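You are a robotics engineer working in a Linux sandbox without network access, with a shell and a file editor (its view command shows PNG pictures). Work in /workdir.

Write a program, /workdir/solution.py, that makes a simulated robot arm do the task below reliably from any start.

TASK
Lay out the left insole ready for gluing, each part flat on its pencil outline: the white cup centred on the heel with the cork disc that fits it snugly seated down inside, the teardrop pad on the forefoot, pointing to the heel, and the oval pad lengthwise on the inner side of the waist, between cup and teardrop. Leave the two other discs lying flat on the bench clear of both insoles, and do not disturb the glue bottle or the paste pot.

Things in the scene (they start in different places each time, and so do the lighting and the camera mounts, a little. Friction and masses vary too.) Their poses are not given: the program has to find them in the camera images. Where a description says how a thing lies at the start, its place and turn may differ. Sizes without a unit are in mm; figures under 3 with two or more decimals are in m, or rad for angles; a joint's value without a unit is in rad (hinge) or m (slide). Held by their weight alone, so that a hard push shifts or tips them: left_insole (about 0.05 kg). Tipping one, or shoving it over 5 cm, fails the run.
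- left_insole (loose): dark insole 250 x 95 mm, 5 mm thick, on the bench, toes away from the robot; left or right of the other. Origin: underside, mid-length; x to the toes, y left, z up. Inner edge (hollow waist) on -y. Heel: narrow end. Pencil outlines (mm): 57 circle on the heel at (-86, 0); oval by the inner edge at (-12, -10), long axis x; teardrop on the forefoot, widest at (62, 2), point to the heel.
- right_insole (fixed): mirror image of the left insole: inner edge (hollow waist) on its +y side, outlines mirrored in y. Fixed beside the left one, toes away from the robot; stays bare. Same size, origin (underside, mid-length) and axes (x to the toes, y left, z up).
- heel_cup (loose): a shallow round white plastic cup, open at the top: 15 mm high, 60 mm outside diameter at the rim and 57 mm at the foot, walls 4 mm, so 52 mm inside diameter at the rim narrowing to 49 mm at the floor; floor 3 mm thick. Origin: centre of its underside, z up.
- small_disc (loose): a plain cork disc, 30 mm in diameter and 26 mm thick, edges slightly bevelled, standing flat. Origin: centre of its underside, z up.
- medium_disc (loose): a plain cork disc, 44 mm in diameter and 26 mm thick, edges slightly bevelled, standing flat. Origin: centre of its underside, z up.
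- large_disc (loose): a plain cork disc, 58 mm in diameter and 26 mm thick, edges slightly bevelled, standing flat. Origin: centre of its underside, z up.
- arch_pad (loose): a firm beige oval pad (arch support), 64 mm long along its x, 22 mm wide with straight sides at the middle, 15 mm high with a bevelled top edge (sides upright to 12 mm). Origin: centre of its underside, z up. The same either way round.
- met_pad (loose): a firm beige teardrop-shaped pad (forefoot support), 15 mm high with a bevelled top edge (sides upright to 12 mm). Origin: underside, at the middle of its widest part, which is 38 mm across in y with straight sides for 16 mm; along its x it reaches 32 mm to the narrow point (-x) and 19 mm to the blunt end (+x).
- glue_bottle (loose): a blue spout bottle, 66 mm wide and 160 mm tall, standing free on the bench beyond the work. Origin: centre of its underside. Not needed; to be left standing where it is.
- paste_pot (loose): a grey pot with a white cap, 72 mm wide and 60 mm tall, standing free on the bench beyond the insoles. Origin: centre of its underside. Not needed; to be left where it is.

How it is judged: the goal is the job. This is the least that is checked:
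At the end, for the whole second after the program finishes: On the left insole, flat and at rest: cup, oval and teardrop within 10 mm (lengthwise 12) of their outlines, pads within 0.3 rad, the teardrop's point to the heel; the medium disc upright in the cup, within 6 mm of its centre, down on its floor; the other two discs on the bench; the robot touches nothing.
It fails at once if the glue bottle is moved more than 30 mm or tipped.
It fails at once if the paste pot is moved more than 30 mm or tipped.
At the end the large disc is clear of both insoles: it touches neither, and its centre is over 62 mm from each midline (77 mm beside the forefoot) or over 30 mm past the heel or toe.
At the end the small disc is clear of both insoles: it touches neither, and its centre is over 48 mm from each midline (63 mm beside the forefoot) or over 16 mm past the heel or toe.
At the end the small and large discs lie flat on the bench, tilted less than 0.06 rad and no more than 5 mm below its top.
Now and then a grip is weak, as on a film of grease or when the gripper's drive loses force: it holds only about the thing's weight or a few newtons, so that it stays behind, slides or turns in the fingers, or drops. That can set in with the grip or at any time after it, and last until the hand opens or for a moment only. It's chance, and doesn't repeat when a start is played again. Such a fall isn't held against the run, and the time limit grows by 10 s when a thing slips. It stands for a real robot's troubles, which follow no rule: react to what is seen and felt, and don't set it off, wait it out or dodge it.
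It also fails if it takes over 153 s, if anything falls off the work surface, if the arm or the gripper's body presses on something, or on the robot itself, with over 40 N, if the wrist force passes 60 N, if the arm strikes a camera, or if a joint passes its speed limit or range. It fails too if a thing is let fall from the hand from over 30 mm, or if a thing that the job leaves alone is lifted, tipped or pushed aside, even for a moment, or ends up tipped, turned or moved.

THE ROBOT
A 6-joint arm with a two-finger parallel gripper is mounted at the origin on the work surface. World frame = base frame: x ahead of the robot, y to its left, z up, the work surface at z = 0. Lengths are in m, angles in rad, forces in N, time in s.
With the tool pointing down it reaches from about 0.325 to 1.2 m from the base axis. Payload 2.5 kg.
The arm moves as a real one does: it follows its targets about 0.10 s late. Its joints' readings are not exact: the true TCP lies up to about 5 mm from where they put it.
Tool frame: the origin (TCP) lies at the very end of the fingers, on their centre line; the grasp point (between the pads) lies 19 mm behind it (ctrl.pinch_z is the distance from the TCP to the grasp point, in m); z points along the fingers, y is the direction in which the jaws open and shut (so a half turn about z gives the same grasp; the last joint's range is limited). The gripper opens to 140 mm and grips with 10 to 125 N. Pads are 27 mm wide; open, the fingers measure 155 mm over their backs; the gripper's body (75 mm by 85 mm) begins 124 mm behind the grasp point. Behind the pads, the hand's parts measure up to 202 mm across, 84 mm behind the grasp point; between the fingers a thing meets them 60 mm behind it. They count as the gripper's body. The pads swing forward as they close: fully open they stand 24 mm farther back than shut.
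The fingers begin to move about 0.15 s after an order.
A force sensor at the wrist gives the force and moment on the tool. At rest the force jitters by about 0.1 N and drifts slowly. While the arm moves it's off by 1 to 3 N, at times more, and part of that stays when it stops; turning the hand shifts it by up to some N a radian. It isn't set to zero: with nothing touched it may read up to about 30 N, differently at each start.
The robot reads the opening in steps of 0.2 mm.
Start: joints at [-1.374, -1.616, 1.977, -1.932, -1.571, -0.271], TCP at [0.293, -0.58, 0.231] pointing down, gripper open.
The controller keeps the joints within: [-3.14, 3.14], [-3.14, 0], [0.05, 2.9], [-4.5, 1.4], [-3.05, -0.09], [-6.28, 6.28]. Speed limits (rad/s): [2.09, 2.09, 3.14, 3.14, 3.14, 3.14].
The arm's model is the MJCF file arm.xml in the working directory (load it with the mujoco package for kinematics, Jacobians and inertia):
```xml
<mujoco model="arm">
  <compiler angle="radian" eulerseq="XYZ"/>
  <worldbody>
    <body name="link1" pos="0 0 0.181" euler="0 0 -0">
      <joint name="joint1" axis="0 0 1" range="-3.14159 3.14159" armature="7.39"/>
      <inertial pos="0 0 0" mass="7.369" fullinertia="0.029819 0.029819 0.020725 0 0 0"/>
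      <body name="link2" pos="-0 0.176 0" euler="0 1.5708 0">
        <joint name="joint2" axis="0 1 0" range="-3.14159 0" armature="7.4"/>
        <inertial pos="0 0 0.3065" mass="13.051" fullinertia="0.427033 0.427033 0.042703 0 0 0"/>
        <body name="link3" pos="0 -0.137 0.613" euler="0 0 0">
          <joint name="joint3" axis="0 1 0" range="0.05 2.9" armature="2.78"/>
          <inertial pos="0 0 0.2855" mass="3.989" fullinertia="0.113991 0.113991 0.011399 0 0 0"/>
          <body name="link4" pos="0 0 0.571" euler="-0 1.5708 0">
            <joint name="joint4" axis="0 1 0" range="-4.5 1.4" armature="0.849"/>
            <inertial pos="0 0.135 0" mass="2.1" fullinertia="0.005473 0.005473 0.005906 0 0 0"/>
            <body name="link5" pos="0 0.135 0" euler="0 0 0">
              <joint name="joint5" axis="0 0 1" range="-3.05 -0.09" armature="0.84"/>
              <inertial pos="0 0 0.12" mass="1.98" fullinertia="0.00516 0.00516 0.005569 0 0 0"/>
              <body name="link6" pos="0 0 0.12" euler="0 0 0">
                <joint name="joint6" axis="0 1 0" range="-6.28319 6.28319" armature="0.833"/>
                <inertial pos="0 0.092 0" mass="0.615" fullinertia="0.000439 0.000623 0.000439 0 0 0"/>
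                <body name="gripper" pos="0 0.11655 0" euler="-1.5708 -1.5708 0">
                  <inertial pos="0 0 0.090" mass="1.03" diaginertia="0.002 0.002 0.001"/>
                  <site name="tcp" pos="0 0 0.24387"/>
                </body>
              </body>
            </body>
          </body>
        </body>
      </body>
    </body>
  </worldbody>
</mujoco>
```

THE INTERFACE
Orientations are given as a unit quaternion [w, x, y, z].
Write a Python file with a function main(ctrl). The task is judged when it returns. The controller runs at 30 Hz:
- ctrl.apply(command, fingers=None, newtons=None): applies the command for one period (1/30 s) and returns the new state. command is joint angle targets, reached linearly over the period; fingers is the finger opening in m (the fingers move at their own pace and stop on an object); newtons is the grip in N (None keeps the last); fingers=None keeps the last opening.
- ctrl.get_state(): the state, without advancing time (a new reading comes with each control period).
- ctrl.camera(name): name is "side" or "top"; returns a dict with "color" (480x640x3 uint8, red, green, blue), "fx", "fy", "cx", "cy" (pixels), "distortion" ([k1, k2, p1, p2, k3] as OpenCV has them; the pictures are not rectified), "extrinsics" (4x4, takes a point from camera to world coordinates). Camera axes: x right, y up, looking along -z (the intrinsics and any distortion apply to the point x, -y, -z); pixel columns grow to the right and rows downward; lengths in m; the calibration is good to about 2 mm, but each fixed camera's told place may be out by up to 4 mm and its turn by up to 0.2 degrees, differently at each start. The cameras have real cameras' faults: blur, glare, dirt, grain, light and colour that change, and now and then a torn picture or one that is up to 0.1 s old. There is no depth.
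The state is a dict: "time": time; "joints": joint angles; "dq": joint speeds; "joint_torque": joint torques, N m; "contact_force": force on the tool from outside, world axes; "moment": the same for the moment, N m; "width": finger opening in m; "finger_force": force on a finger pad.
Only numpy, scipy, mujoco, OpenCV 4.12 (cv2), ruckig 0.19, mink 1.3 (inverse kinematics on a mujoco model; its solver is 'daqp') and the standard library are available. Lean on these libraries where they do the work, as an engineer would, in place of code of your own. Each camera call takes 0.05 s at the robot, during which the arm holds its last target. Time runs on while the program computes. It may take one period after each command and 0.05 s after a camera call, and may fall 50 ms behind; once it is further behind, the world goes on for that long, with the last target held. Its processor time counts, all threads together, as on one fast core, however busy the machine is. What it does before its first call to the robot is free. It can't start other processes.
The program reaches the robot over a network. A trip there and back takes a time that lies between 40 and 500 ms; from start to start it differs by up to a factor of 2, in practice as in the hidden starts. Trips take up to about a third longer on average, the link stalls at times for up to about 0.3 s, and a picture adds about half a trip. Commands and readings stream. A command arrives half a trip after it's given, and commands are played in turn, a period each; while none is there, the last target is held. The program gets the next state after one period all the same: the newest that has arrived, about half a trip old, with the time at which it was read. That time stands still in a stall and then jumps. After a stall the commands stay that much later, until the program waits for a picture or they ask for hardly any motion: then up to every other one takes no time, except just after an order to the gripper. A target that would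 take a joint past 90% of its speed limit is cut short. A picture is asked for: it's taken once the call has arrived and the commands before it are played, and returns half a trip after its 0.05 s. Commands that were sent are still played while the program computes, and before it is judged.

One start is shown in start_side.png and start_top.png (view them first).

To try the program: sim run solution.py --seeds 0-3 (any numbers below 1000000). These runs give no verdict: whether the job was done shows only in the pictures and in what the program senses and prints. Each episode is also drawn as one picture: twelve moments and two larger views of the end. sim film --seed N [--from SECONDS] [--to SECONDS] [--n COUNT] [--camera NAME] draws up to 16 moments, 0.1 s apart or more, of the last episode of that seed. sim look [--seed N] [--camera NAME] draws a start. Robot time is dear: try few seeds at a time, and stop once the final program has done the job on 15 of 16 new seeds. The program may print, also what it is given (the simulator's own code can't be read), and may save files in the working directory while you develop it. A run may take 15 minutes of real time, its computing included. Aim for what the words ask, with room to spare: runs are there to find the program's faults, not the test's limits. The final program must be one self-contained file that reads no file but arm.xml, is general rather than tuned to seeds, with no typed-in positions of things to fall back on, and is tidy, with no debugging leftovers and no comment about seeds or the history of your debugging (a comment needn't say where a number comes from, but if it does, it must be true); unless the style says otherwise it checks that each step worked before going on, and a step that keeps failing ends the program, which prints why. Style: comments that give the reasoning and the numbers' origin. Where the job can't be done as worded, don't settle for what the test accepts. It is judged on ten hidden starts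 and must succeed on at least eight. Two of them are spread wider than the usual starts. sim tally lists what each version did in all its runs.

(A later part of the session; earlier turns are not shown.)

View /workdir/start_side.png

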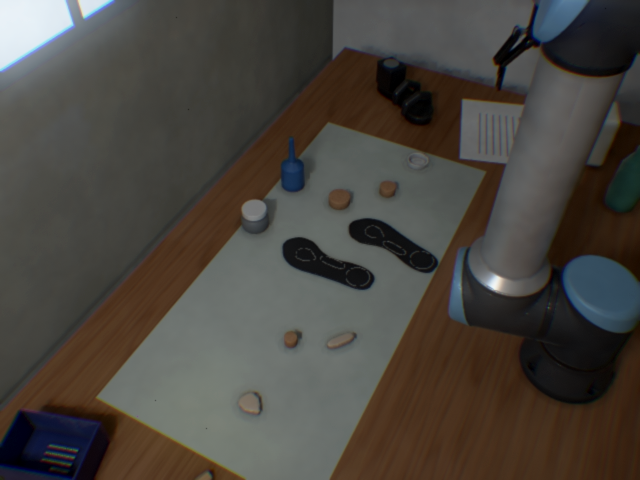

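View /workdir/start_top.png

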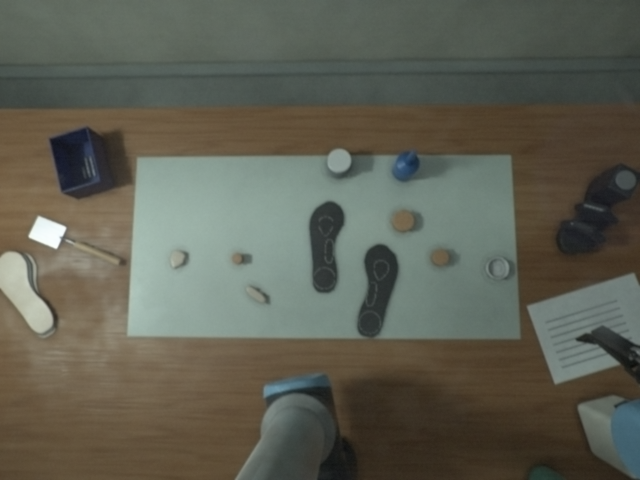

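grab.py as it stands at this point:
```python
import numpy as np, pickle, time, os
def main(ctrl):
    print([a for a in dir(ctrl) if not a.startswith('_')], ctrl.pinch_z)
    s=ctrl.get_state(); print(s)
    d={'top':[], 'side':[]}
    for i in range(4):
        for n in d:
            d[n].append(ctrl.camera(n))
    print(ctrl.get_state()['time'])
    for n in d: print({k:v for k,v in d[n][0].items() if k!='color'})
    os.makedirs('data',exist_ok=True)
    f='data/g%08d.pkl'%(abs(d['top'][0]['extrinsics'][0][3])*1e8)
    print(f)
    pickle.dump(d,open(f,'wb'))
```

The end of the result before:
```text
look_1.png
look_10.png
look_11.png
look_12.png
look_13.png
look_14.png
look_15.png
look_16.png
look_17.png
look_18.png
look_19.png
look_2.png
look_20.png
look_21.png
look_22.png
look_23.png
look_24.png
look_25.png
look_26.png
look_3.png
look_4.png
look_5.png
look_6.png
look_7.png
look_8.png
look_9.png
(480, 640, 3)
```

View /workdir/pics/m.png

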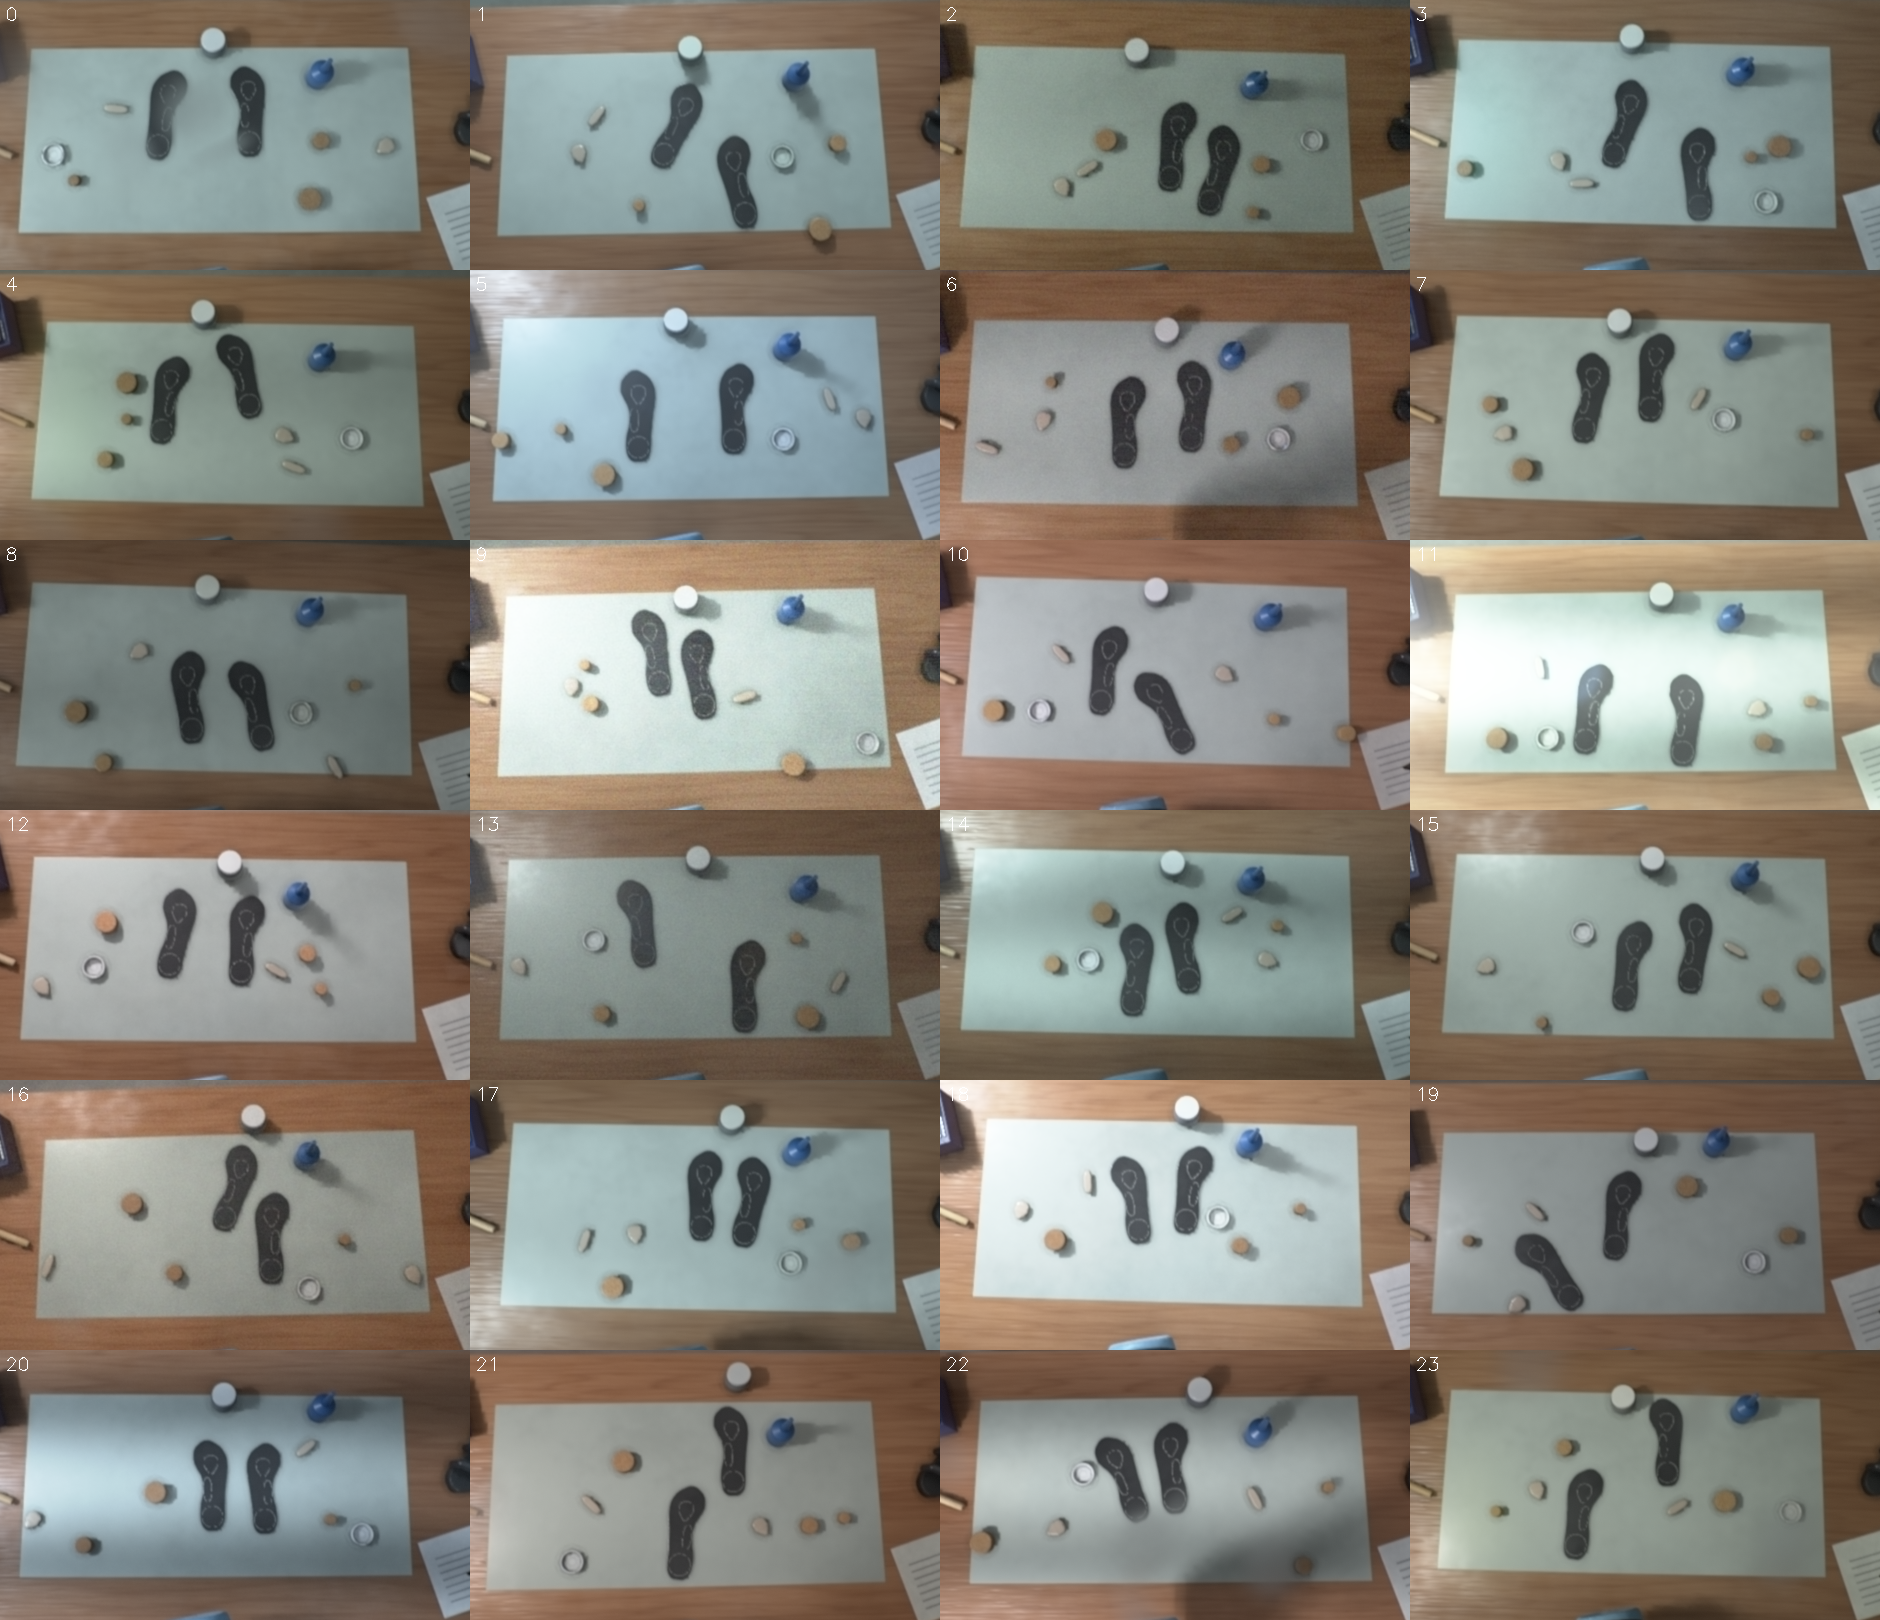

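```bash
cd /workdir; mv data/g41862601.pkl data/s0.pkl; mv data/g40359354.pkl data/s1.pkl; cat > grab.py <<'E'
import pickle
def main(ctrl):
    d={'top':[], 'side':[]}
    for i in range(3):
        for n in d:
            d[n].append(ctrl.camera(n))
    print(ctrl.get_state()['time'])
    pickle.dump(d,open('data/last.pkl','wb'))
E
for s in 2 5 8 9 10 11 13 16 18 19 20 22 23; do sim run grab.py --seeds $s | grep -v peaks | tr '\n' ' '; echo; mv data/last.pkl data/s$s.pkl; done
cat > mont.py <<'E'
import cv2,numpy as np,pickle
S=[0,1,2,5,8,9,10,11,13,16,18,19,20,22,23,0]
ims=[]
for s in S:
    d=pickle.load(open(f'data/s{s}.pkl','rb'))
    i=np.median([f['color'] for f in d['side']],0).astype(np.uint8)[80:,60:540,::-1].copy()
    ims.append(cv2.putText(i,str(s),(5,20),0,.6,(255,255,255)))
cv2.imwrite('pics/m.png',np.vstack([np.hstack(ims[i:i+4]) for i in range(0,16,4)]))
E
python mont.py
```

View /workdir/pics/m.png

```text
seed 2: ran (3.31 s)   printed:     1.925 1 run 
seed 5: ran (4.16 s)   printed:     2.7 1 run 
seed 8: ran (3.36 s)   printed:     1.9667 1 run 
seed 9: ran (3.55 s)   printed:     2.1583 1 run 
seed 10: ran (3.45 s)   printed:     2.0667 1 run 
seed 11: ran (3.11 s)   printed:     1.7167 1 run 
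seed 13: ran (3.36 s)   printed:     1.975 1 run 
seed 16: ran (3.61 s)   printed:     2.2083 1 run 
seed 18: ran (4.08 s)   printed:     2.6333 1 run 
seed 19: ran (3.6 s)   printed:     2.2 1 run 
seed 20: ran (3.07 s)   printed:     1.6917 1 run 
seed 22: ran (3.4 s)   printed:     1.9667 1 run 
seed 23: ran (3.6 s)   printed:     2.175 1 run
```

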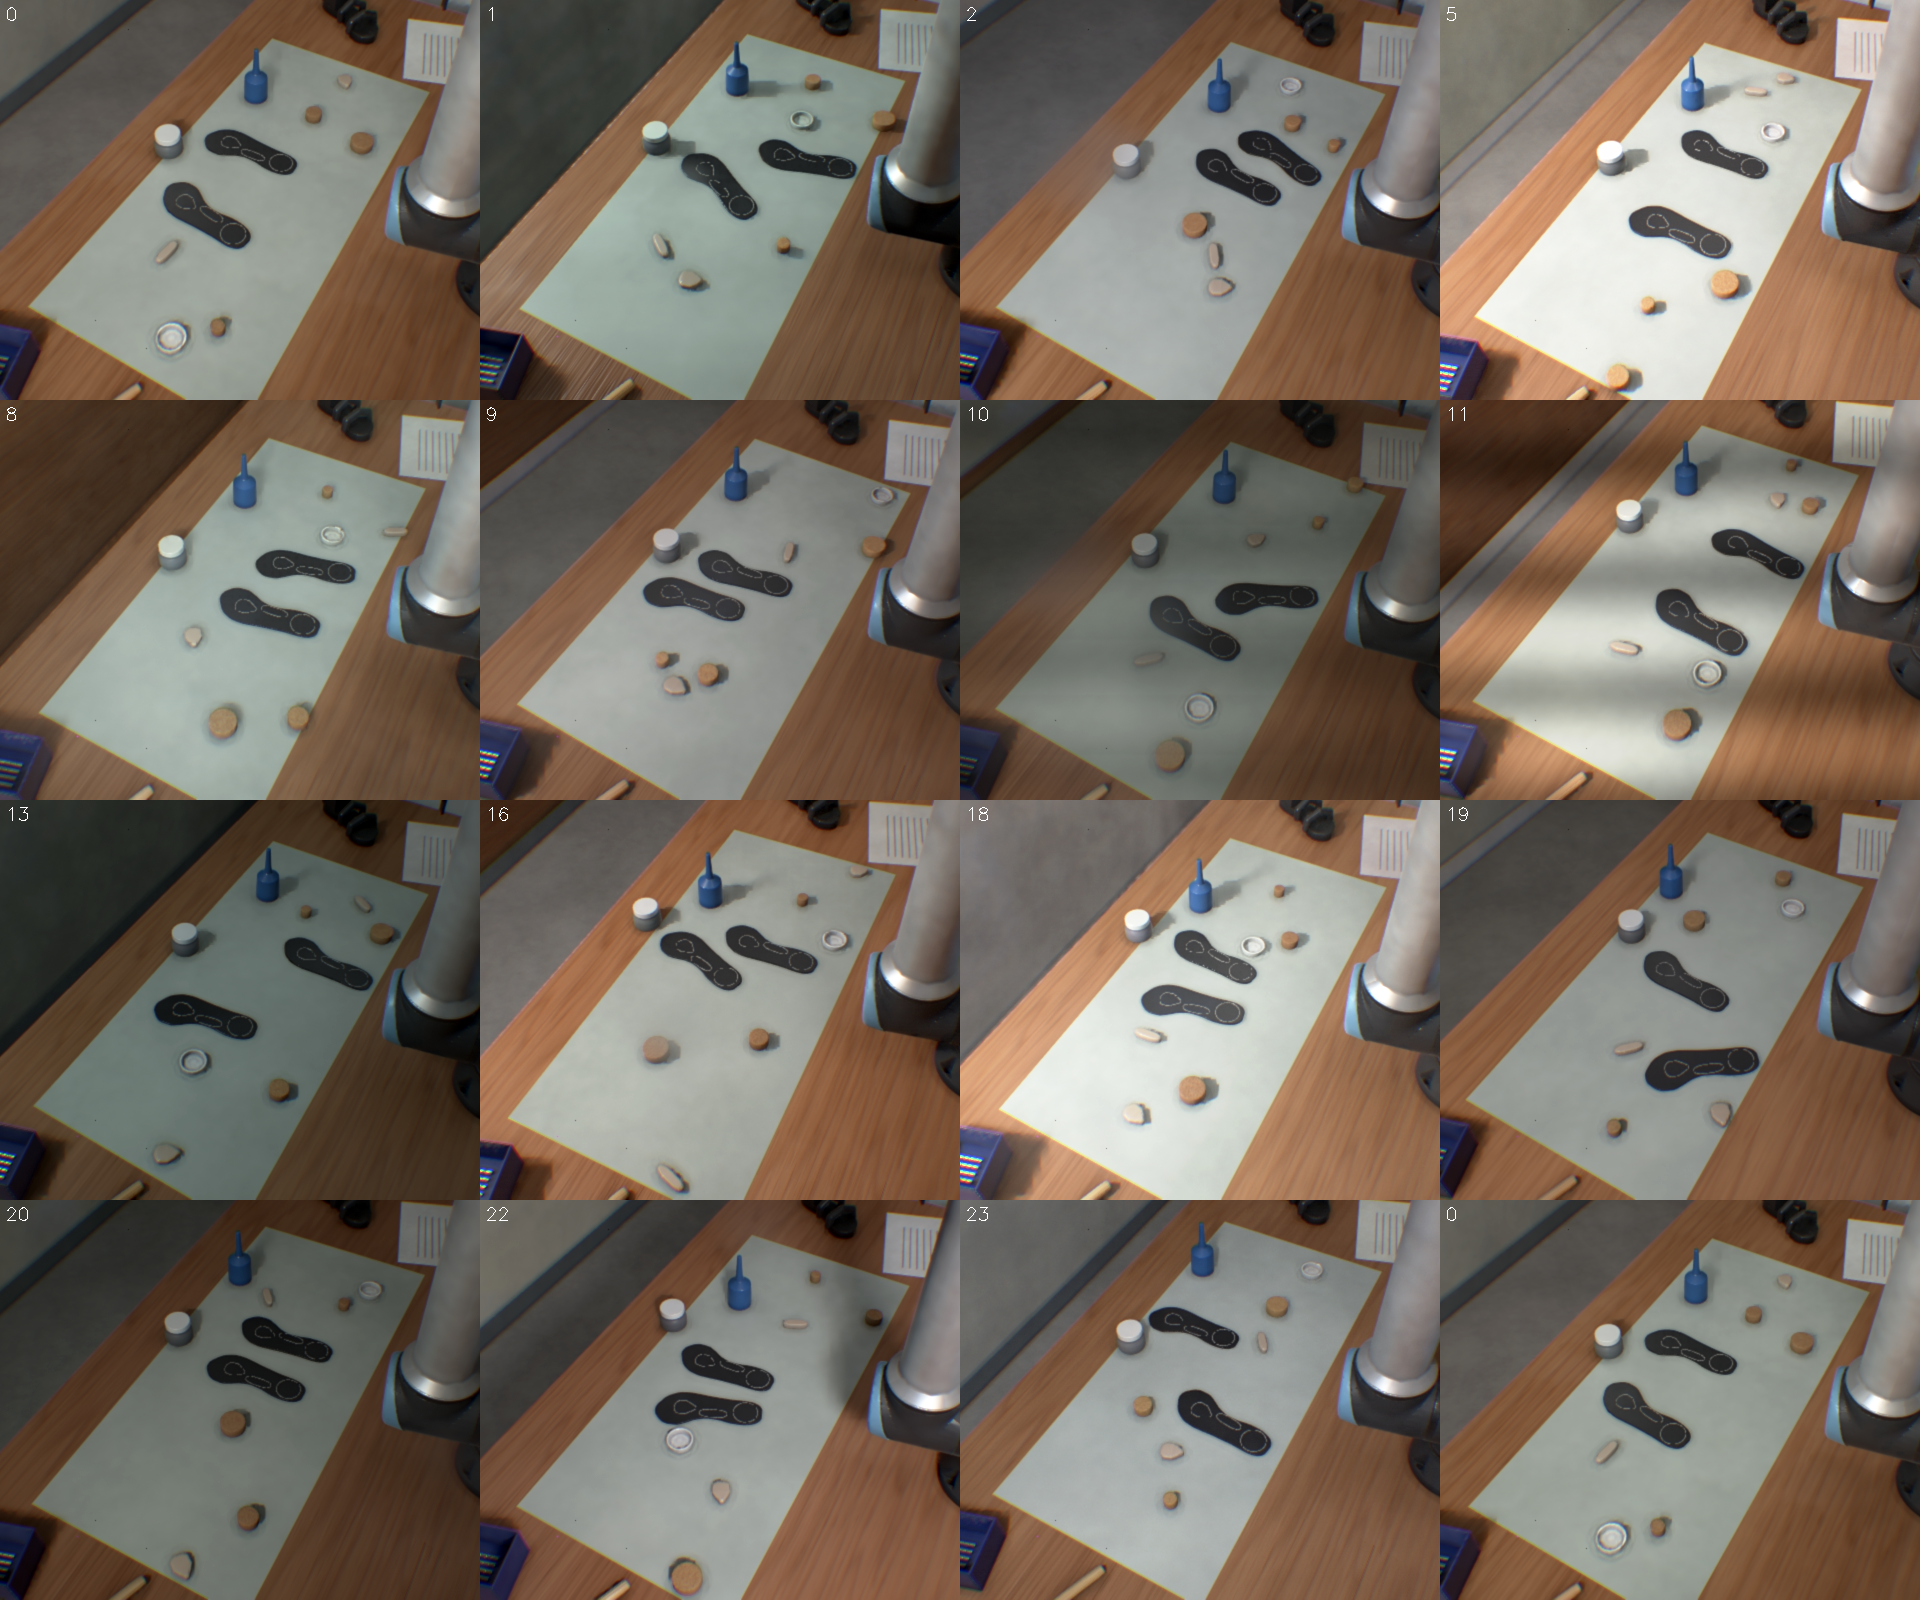

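```bash
cd /workdir; cat > dev.py <<'E'
import cv2,numpy as np,pickle
def load(s): return pickle.load(open(f'data/s{s}.pkl','rb'))
def proj(c,P):
    T=np.array(c['extrinsics']); p=(P-T[:3,3])@T[:3,:3]
    x=p[...,0]/-p[...,2]; y=p[...,1]/p[...,2]; r=x*x+y*y; k=c['distortion']
    f=1+k[0]*r+k[1]*r*r
    return np.stack([c['fx']*x*f+c['cx'],c['fy']*y*f+c['cy']],-1)
def ortho(c,img,x0,x1,y0,y1,z,res):
    X,Y=np.meshgrid(np.arange(x1,x0,-res),np.arange(y1,y0,-res),indexing='ij')
    uv=proj(c,np.stack([X,Y,X*0+z],-1)).astype(np.float32)
    return cv2.remap(img,uv,None,cv2.INTER_CUBIC)
E
python -c "
from dev import *
rows=[]
for s in (0,11,10):
    d=load(s)
    rows.append(np.hstack([ortho(d[n][0],np.mean([f['color'] for f in d[n]],0).astype(np.uint8),.25,.95,-.65,.65,.01,.0013) for n in d]))
cv2.imwrite('pics/m.png',np.vstack(rows)[...,::-1])
d=load(11)
cv2.imwrite('pics/m2.png',np.vstack([np.hstack([f['color'] for f in d[n]]) for n in d])[...,::-1])
"
```

View /workdir/pics/m.png

View /workdir/pics/m2.png

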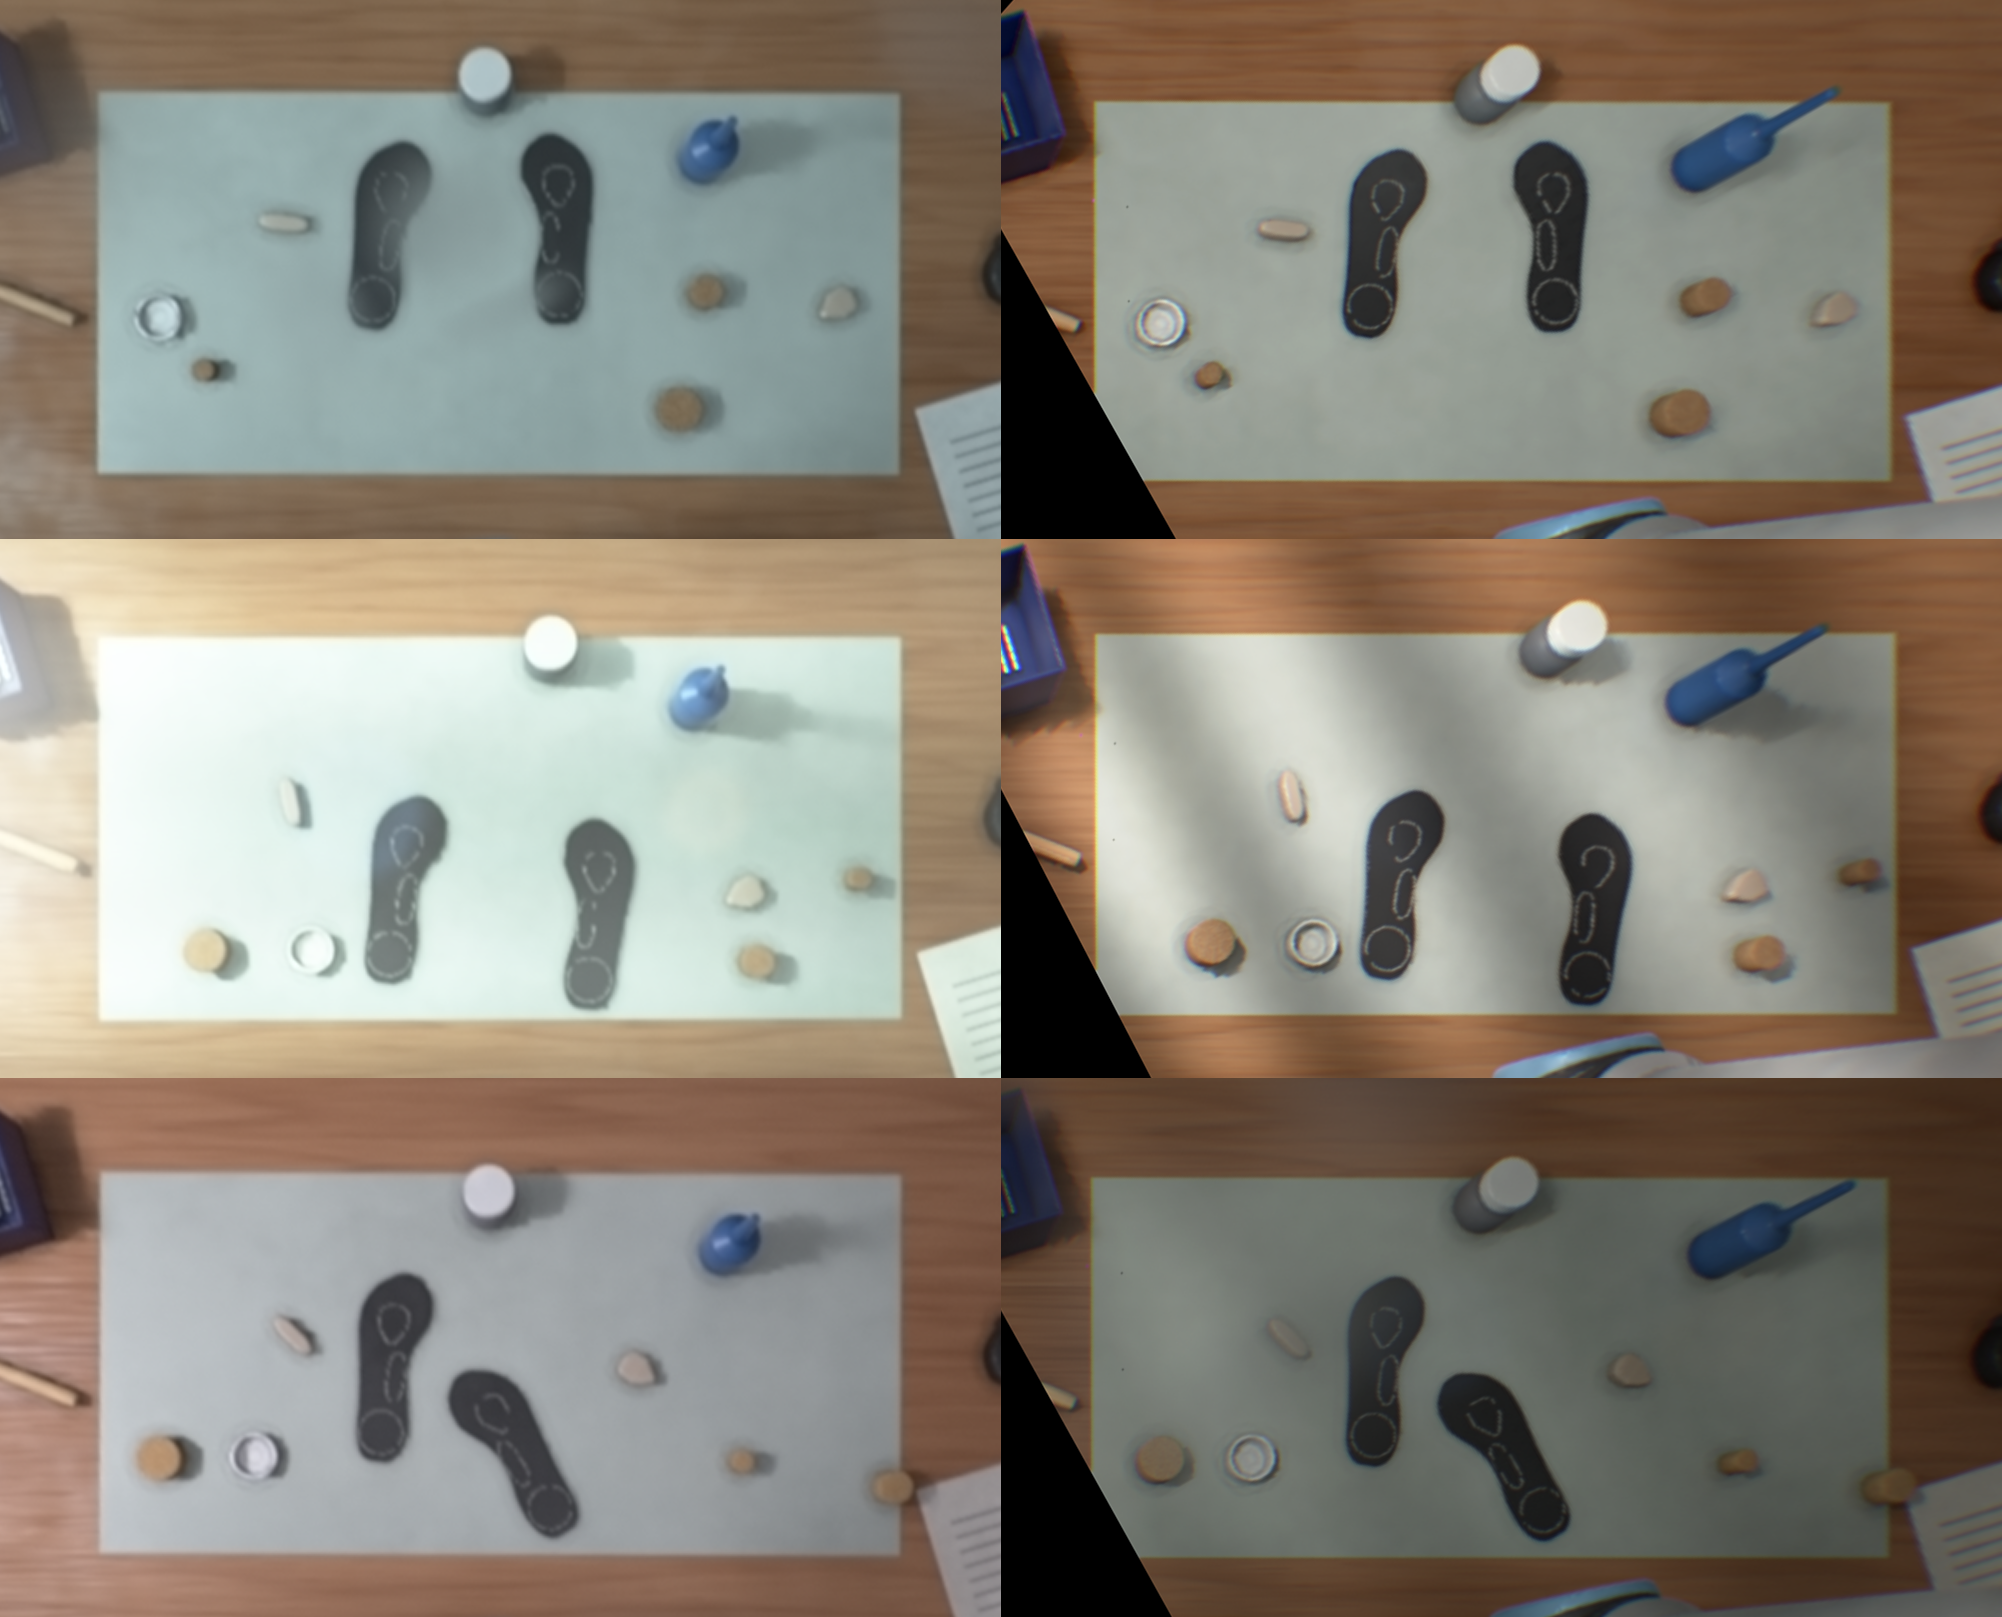

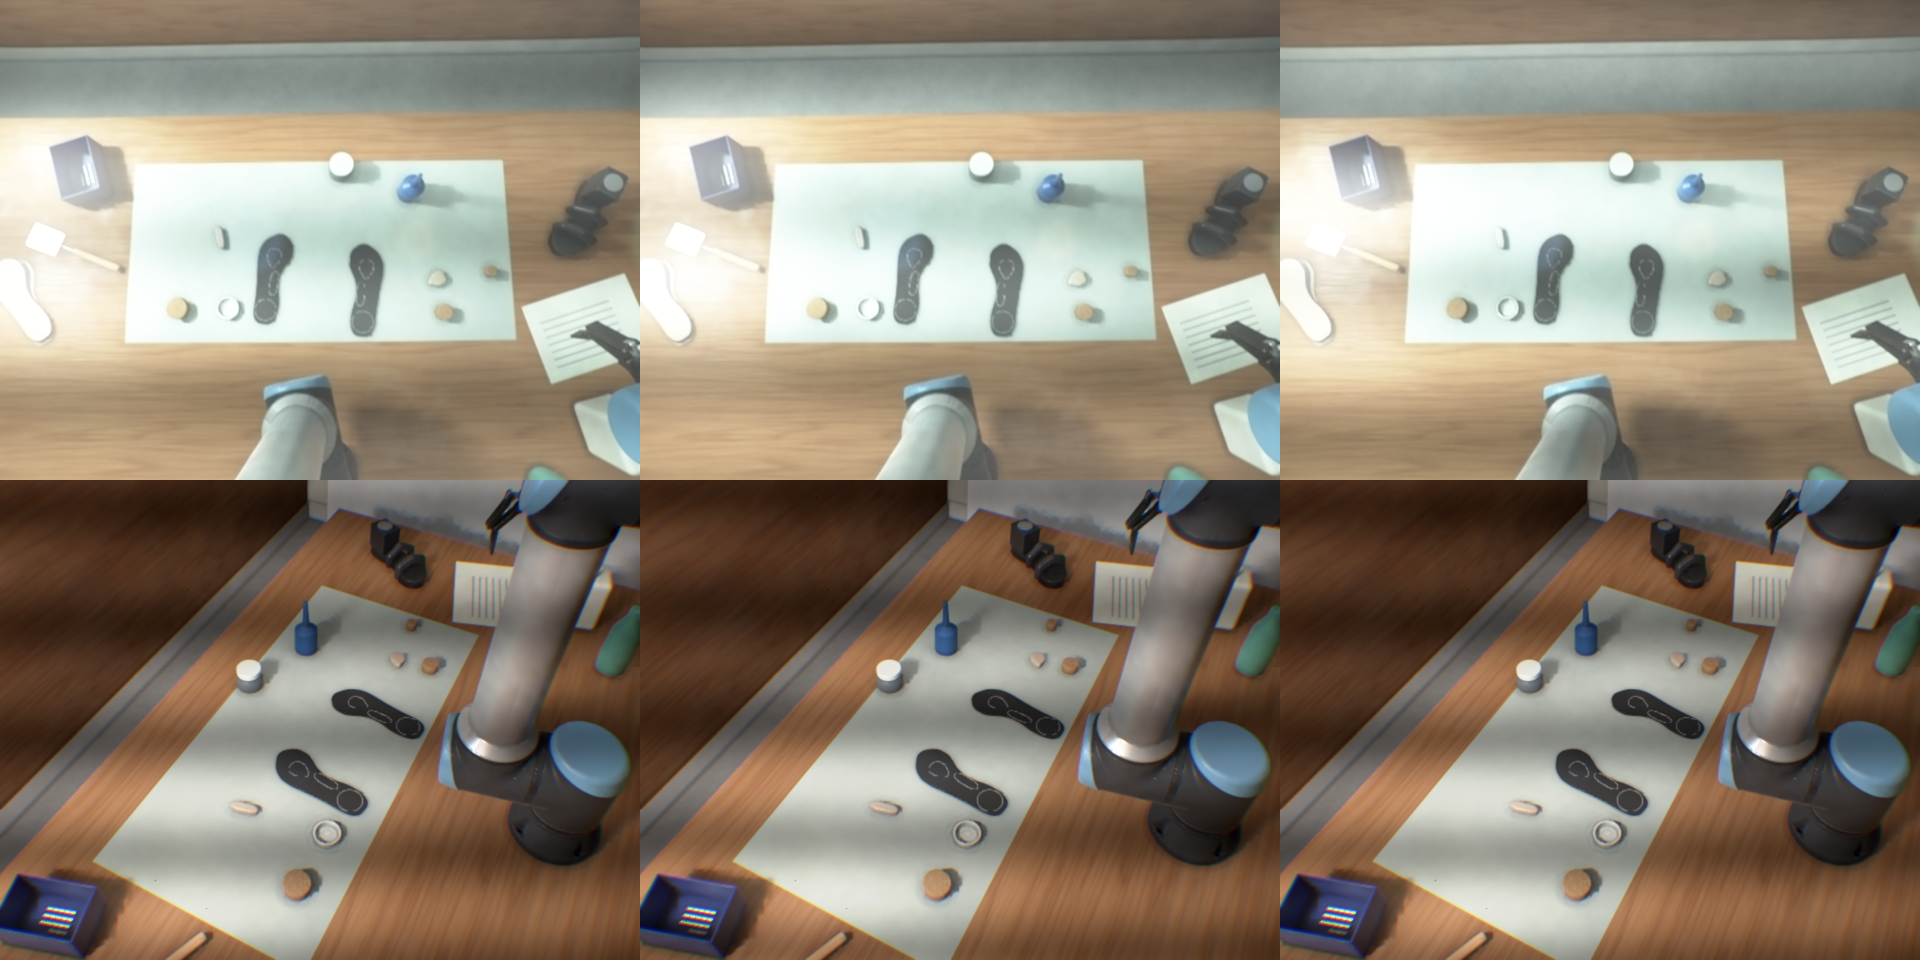

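```bash
cd /workdir; python -c "
from dev import *
pts={0:[(160,316),(285,222),(838,302),(705,292)],11:[(312,411),(290,262),(745,352),(756,422)],10:[(254,377),(292,256),(636,290),(892,409)]}
rows=[]
for s in pts:
    d=load(s)
    for n in d:
      img=np.mean([f['color'] for f in d[n]],0).astype(np.float32)
      r=[]
      for u,v in pts[s]:
        x=.95-v*.0013;y=.65-u*.0013
        o=ortho(d[n][0],img,x-.06,x+.06,y-.06,y+.06,.013,.0005)[:240,:240]
        L=np.log(o+5); ch=L[...,0]-.5*(L[...,1]+L[...,2]); ch-=np.median(ch)
        r+=[np.clip(o*170/np.median(o),0,255),np.repeat(np.clip(80+ch*500,0,255)[...,None],3,2)]
      rows.append(np.hstack(r))
cv2.imwrite('pics/m.png',np.vstack(rows)[...,::-1])
d=load(0)
r=[]
for n in d:
  img=np.mean([f['color'] for f in d[n]],0).astype(np.float32)
  r.append(ortho(d[n][0],img,.49,.80,-.15,.22,.005,.0004)*1.4)
cv2.imwrite('pics/m2.png',np.hstack(r)[...,::-1])
" 2>/dev/null
```

View /workdir/pics/m.png

View /workdir/pics/m2.png

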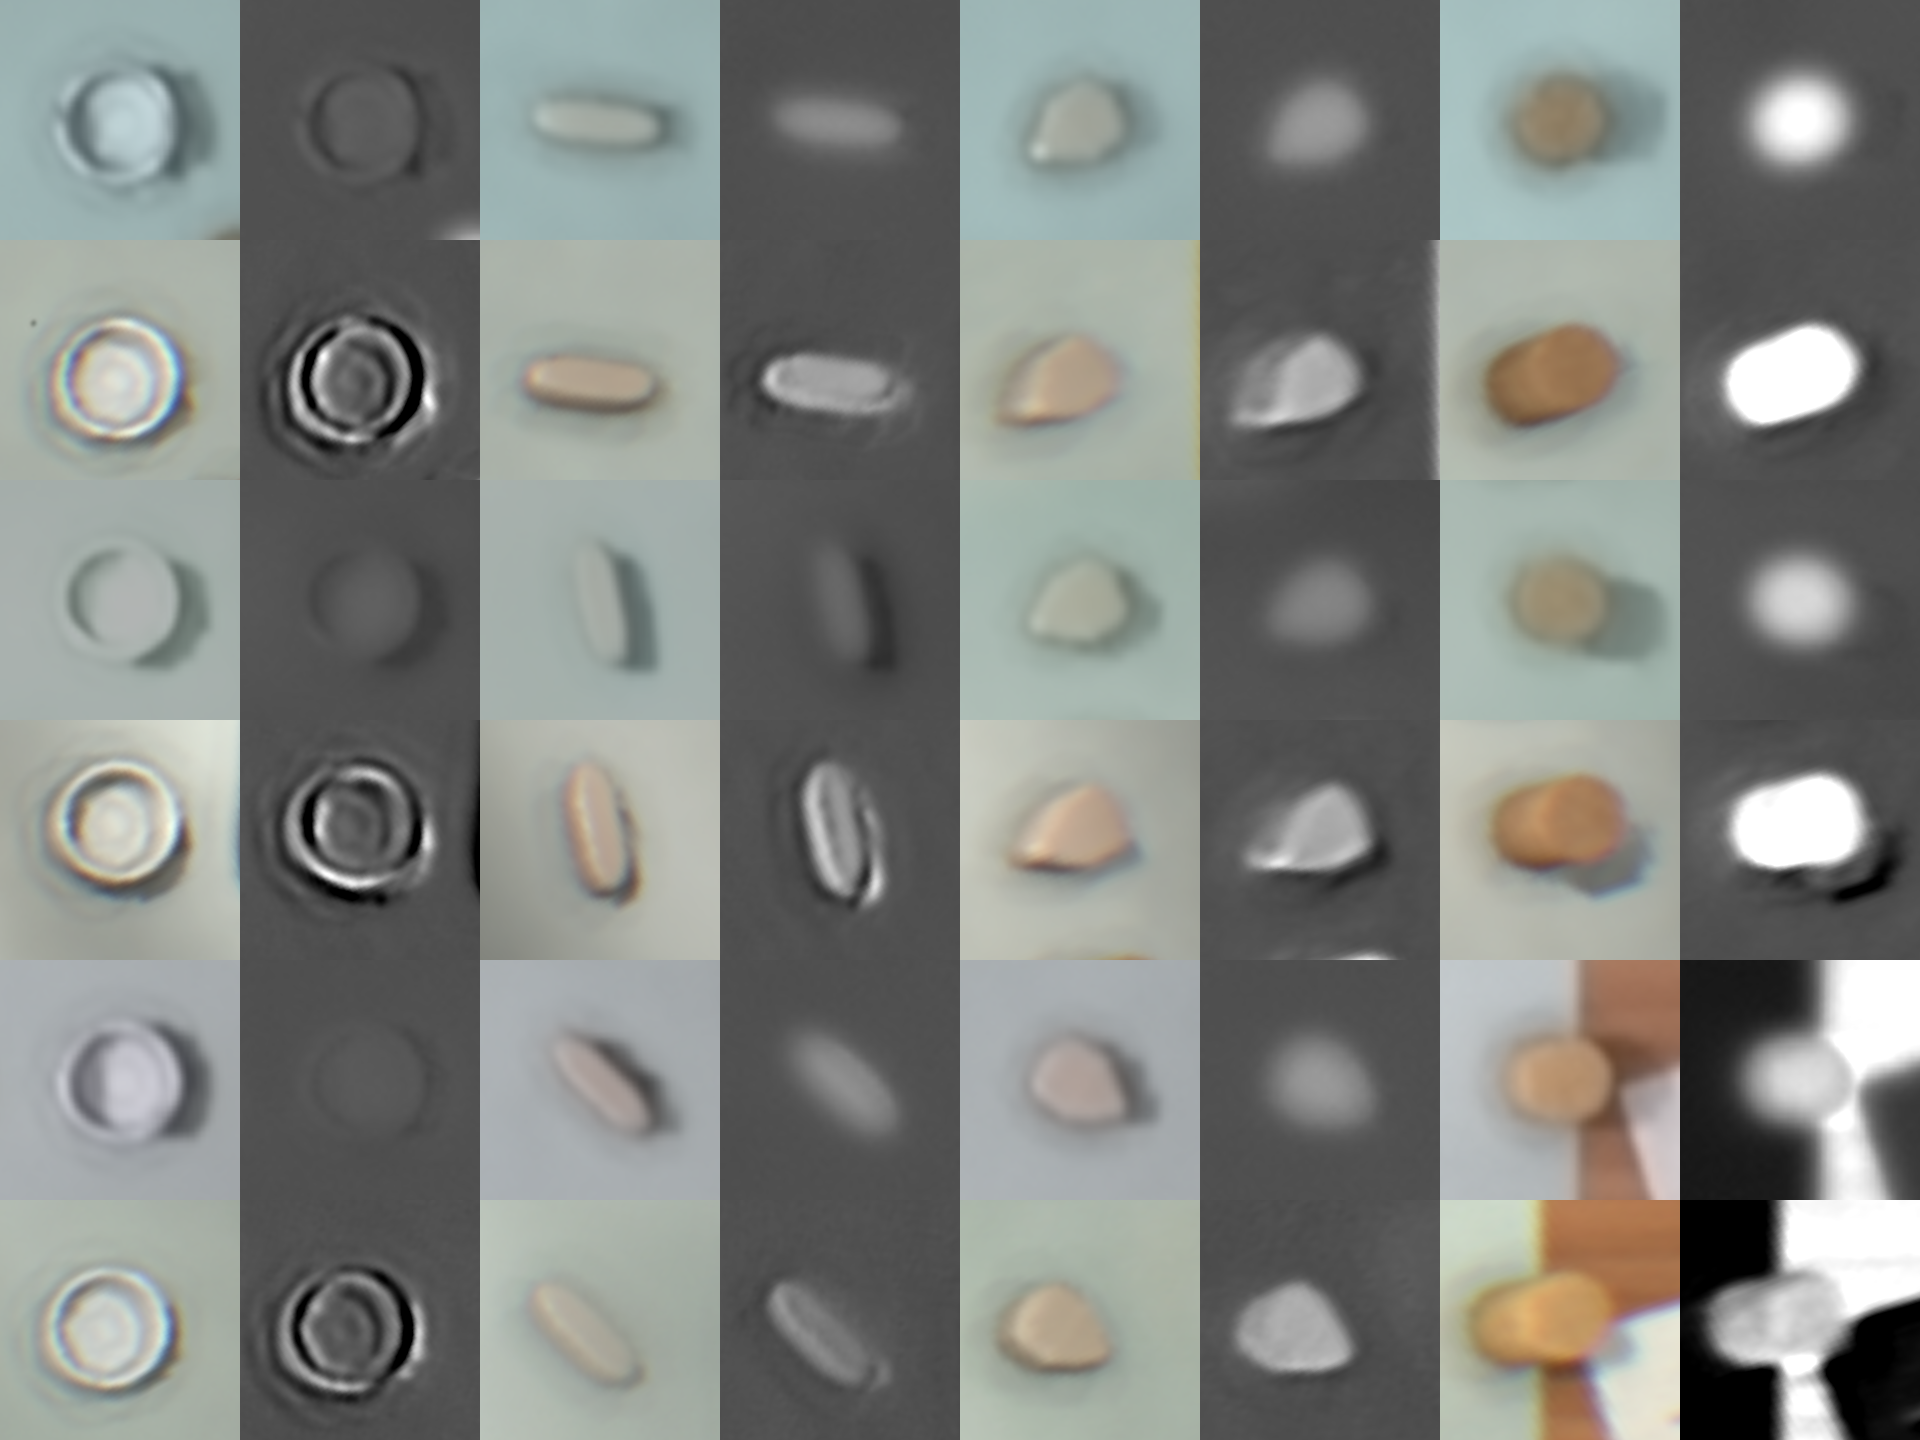

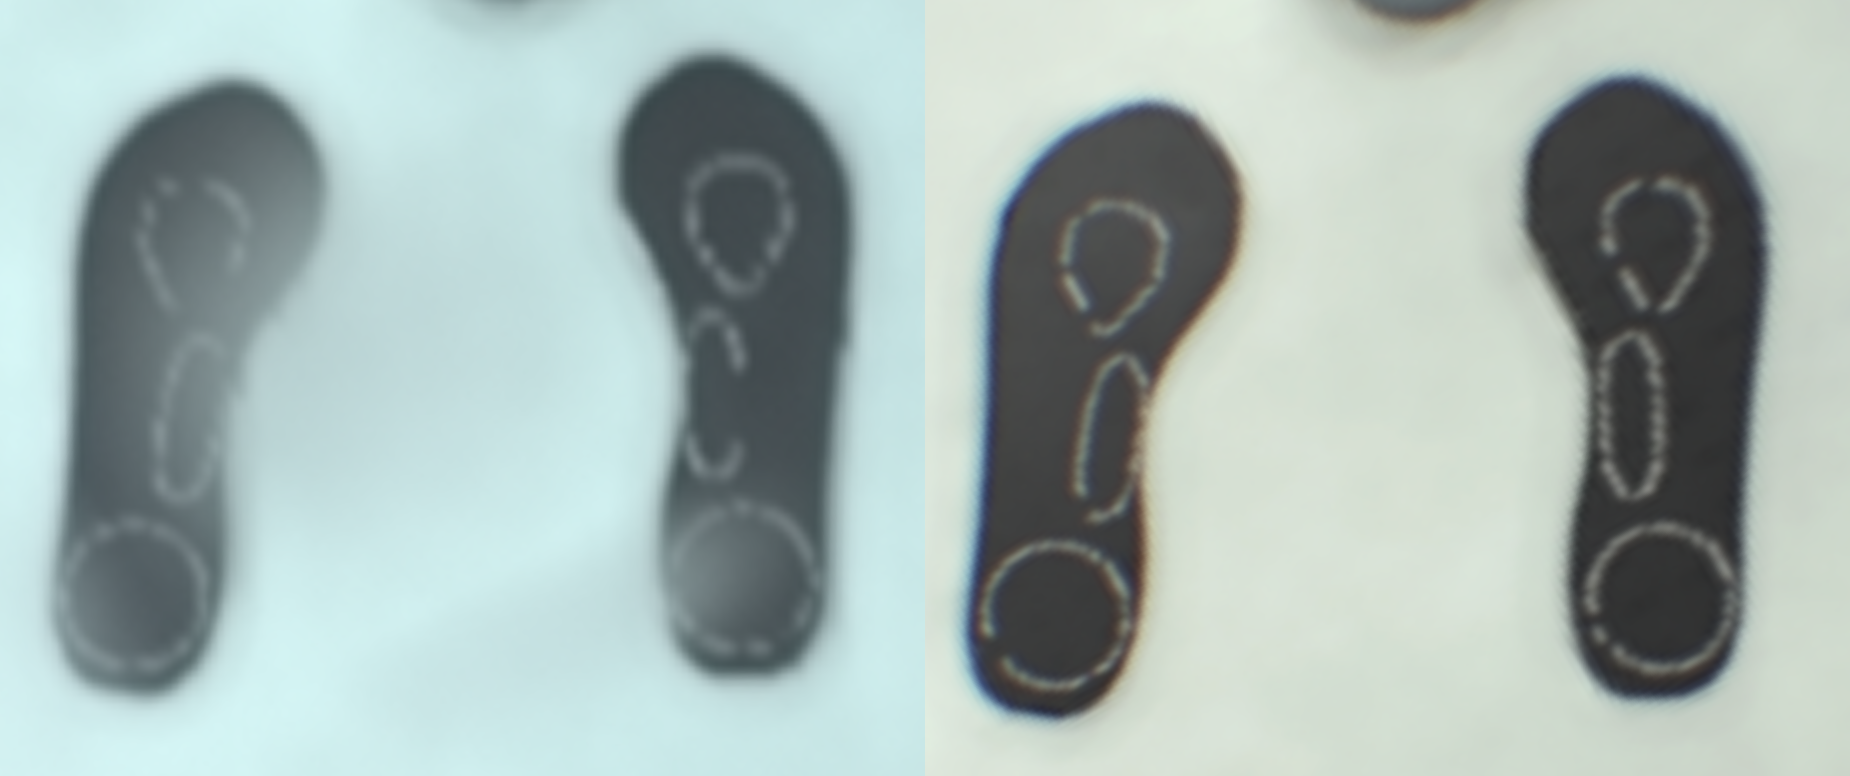

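```bash
cd /workdir; cat > sole.py <<'E'
from dev import *
from scipy.optimize import minimize
from scipy.ndimage import map_coordinates as mc
S=[0,1,2,5,8,9,10,11,13,16,18,19,20,22,23]
R=.0005
gx,gy=np.meshgrid(np.arange(-.14,.14,R),np.arange(-.07,.07,R),indexing='ij')
def patch(c,img,p,m):
    x=p[0]+np.cos(p[2])*gx-np.sin(p[2])*gy*m; y=p[1]+np.sin(p[2])*gx+np.cos(p[2])*gy*m
    o=cv2.remap(img,proj(c,np.stack([x,y,x*0+.005],-1)).astype(np.float32),None,cv2.INTER_CUBIC)
    lo,hi=np.percentile(o,[15,75]); return (o-lo)/(hi-lo)
items=[]
for s in S:
  d=load(s)
  for n in ['top']:
    c=d[n][0]; img=np.mean([f['color'][...,1] for f in d[n]],0).astype(np.float32)
    o=ortho(c,img,.3,.88,-.4,.4,.005,.002)
    N,lab,st,_=cv2.connectedComponentsWithStats(cv2.morphologyEx((o<.5*np.median(o)).astype(np.uint8),cv2.MORPH_CLOSE,np.ones((3,3))))
    for k in range(1,N):
        if 3300<st[k,4]<4800:
            i,j=np.nonzero(lab==k); P=np.c_[.88-i*.002,.4-j*.002]; v=np.linalg.eigh(np.cov(P.T))[1][:,1]; v*=np.sign(v[0])
            items.append([c,img,np.r_[P.mean(0),np.arctan2(v[1],v[0])],1,s])
print(len(items))
ref=[patch(*it[:4]) for it in items if it[4]==10 and it[2][1]>.05][0]
for rep in range(2):
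  out=[]
  for it in items:
    best=None
    for m in ((1,-1) if rep==0 else (it[3],)):
        r=minimize(lambda q:np.mean((patch(it[0],it[1],it[2]+q*[1e-3,1e-3,.01],m)-ref)[::2,::2]**2),np.zeros(3),method='Nelder-Mead',options=dict(initial_simplex=np.r_[np.zeros((1,3)),np.eye(3)*2],xatol=.03,fatol=1))
        if best is None or r.fun<best[0]: best=(r.fun,it[2]+r.x*[1e-3,1e-3,.01],m)
    it[2],it[3]=best[1:]; out.append(patch(*it[:4]))
  ref=np.mean(out,0)
np.save('data/sole.npy',ref)
cv2.imwrite('pics/m.png',cv2.resize(np.clip(ref.T[::-1]*300+30,0,255),None,fx=3,fy=3))
E
python sole.py 2>&1 | tail -3
```

View /workdir/pics/m.png

```text
[ WARN:0@95.265] global loadsave.cpp:1063 imwrite_ Unsupported depth image for selected encoder is fallbacked to CV_8U.
24
```

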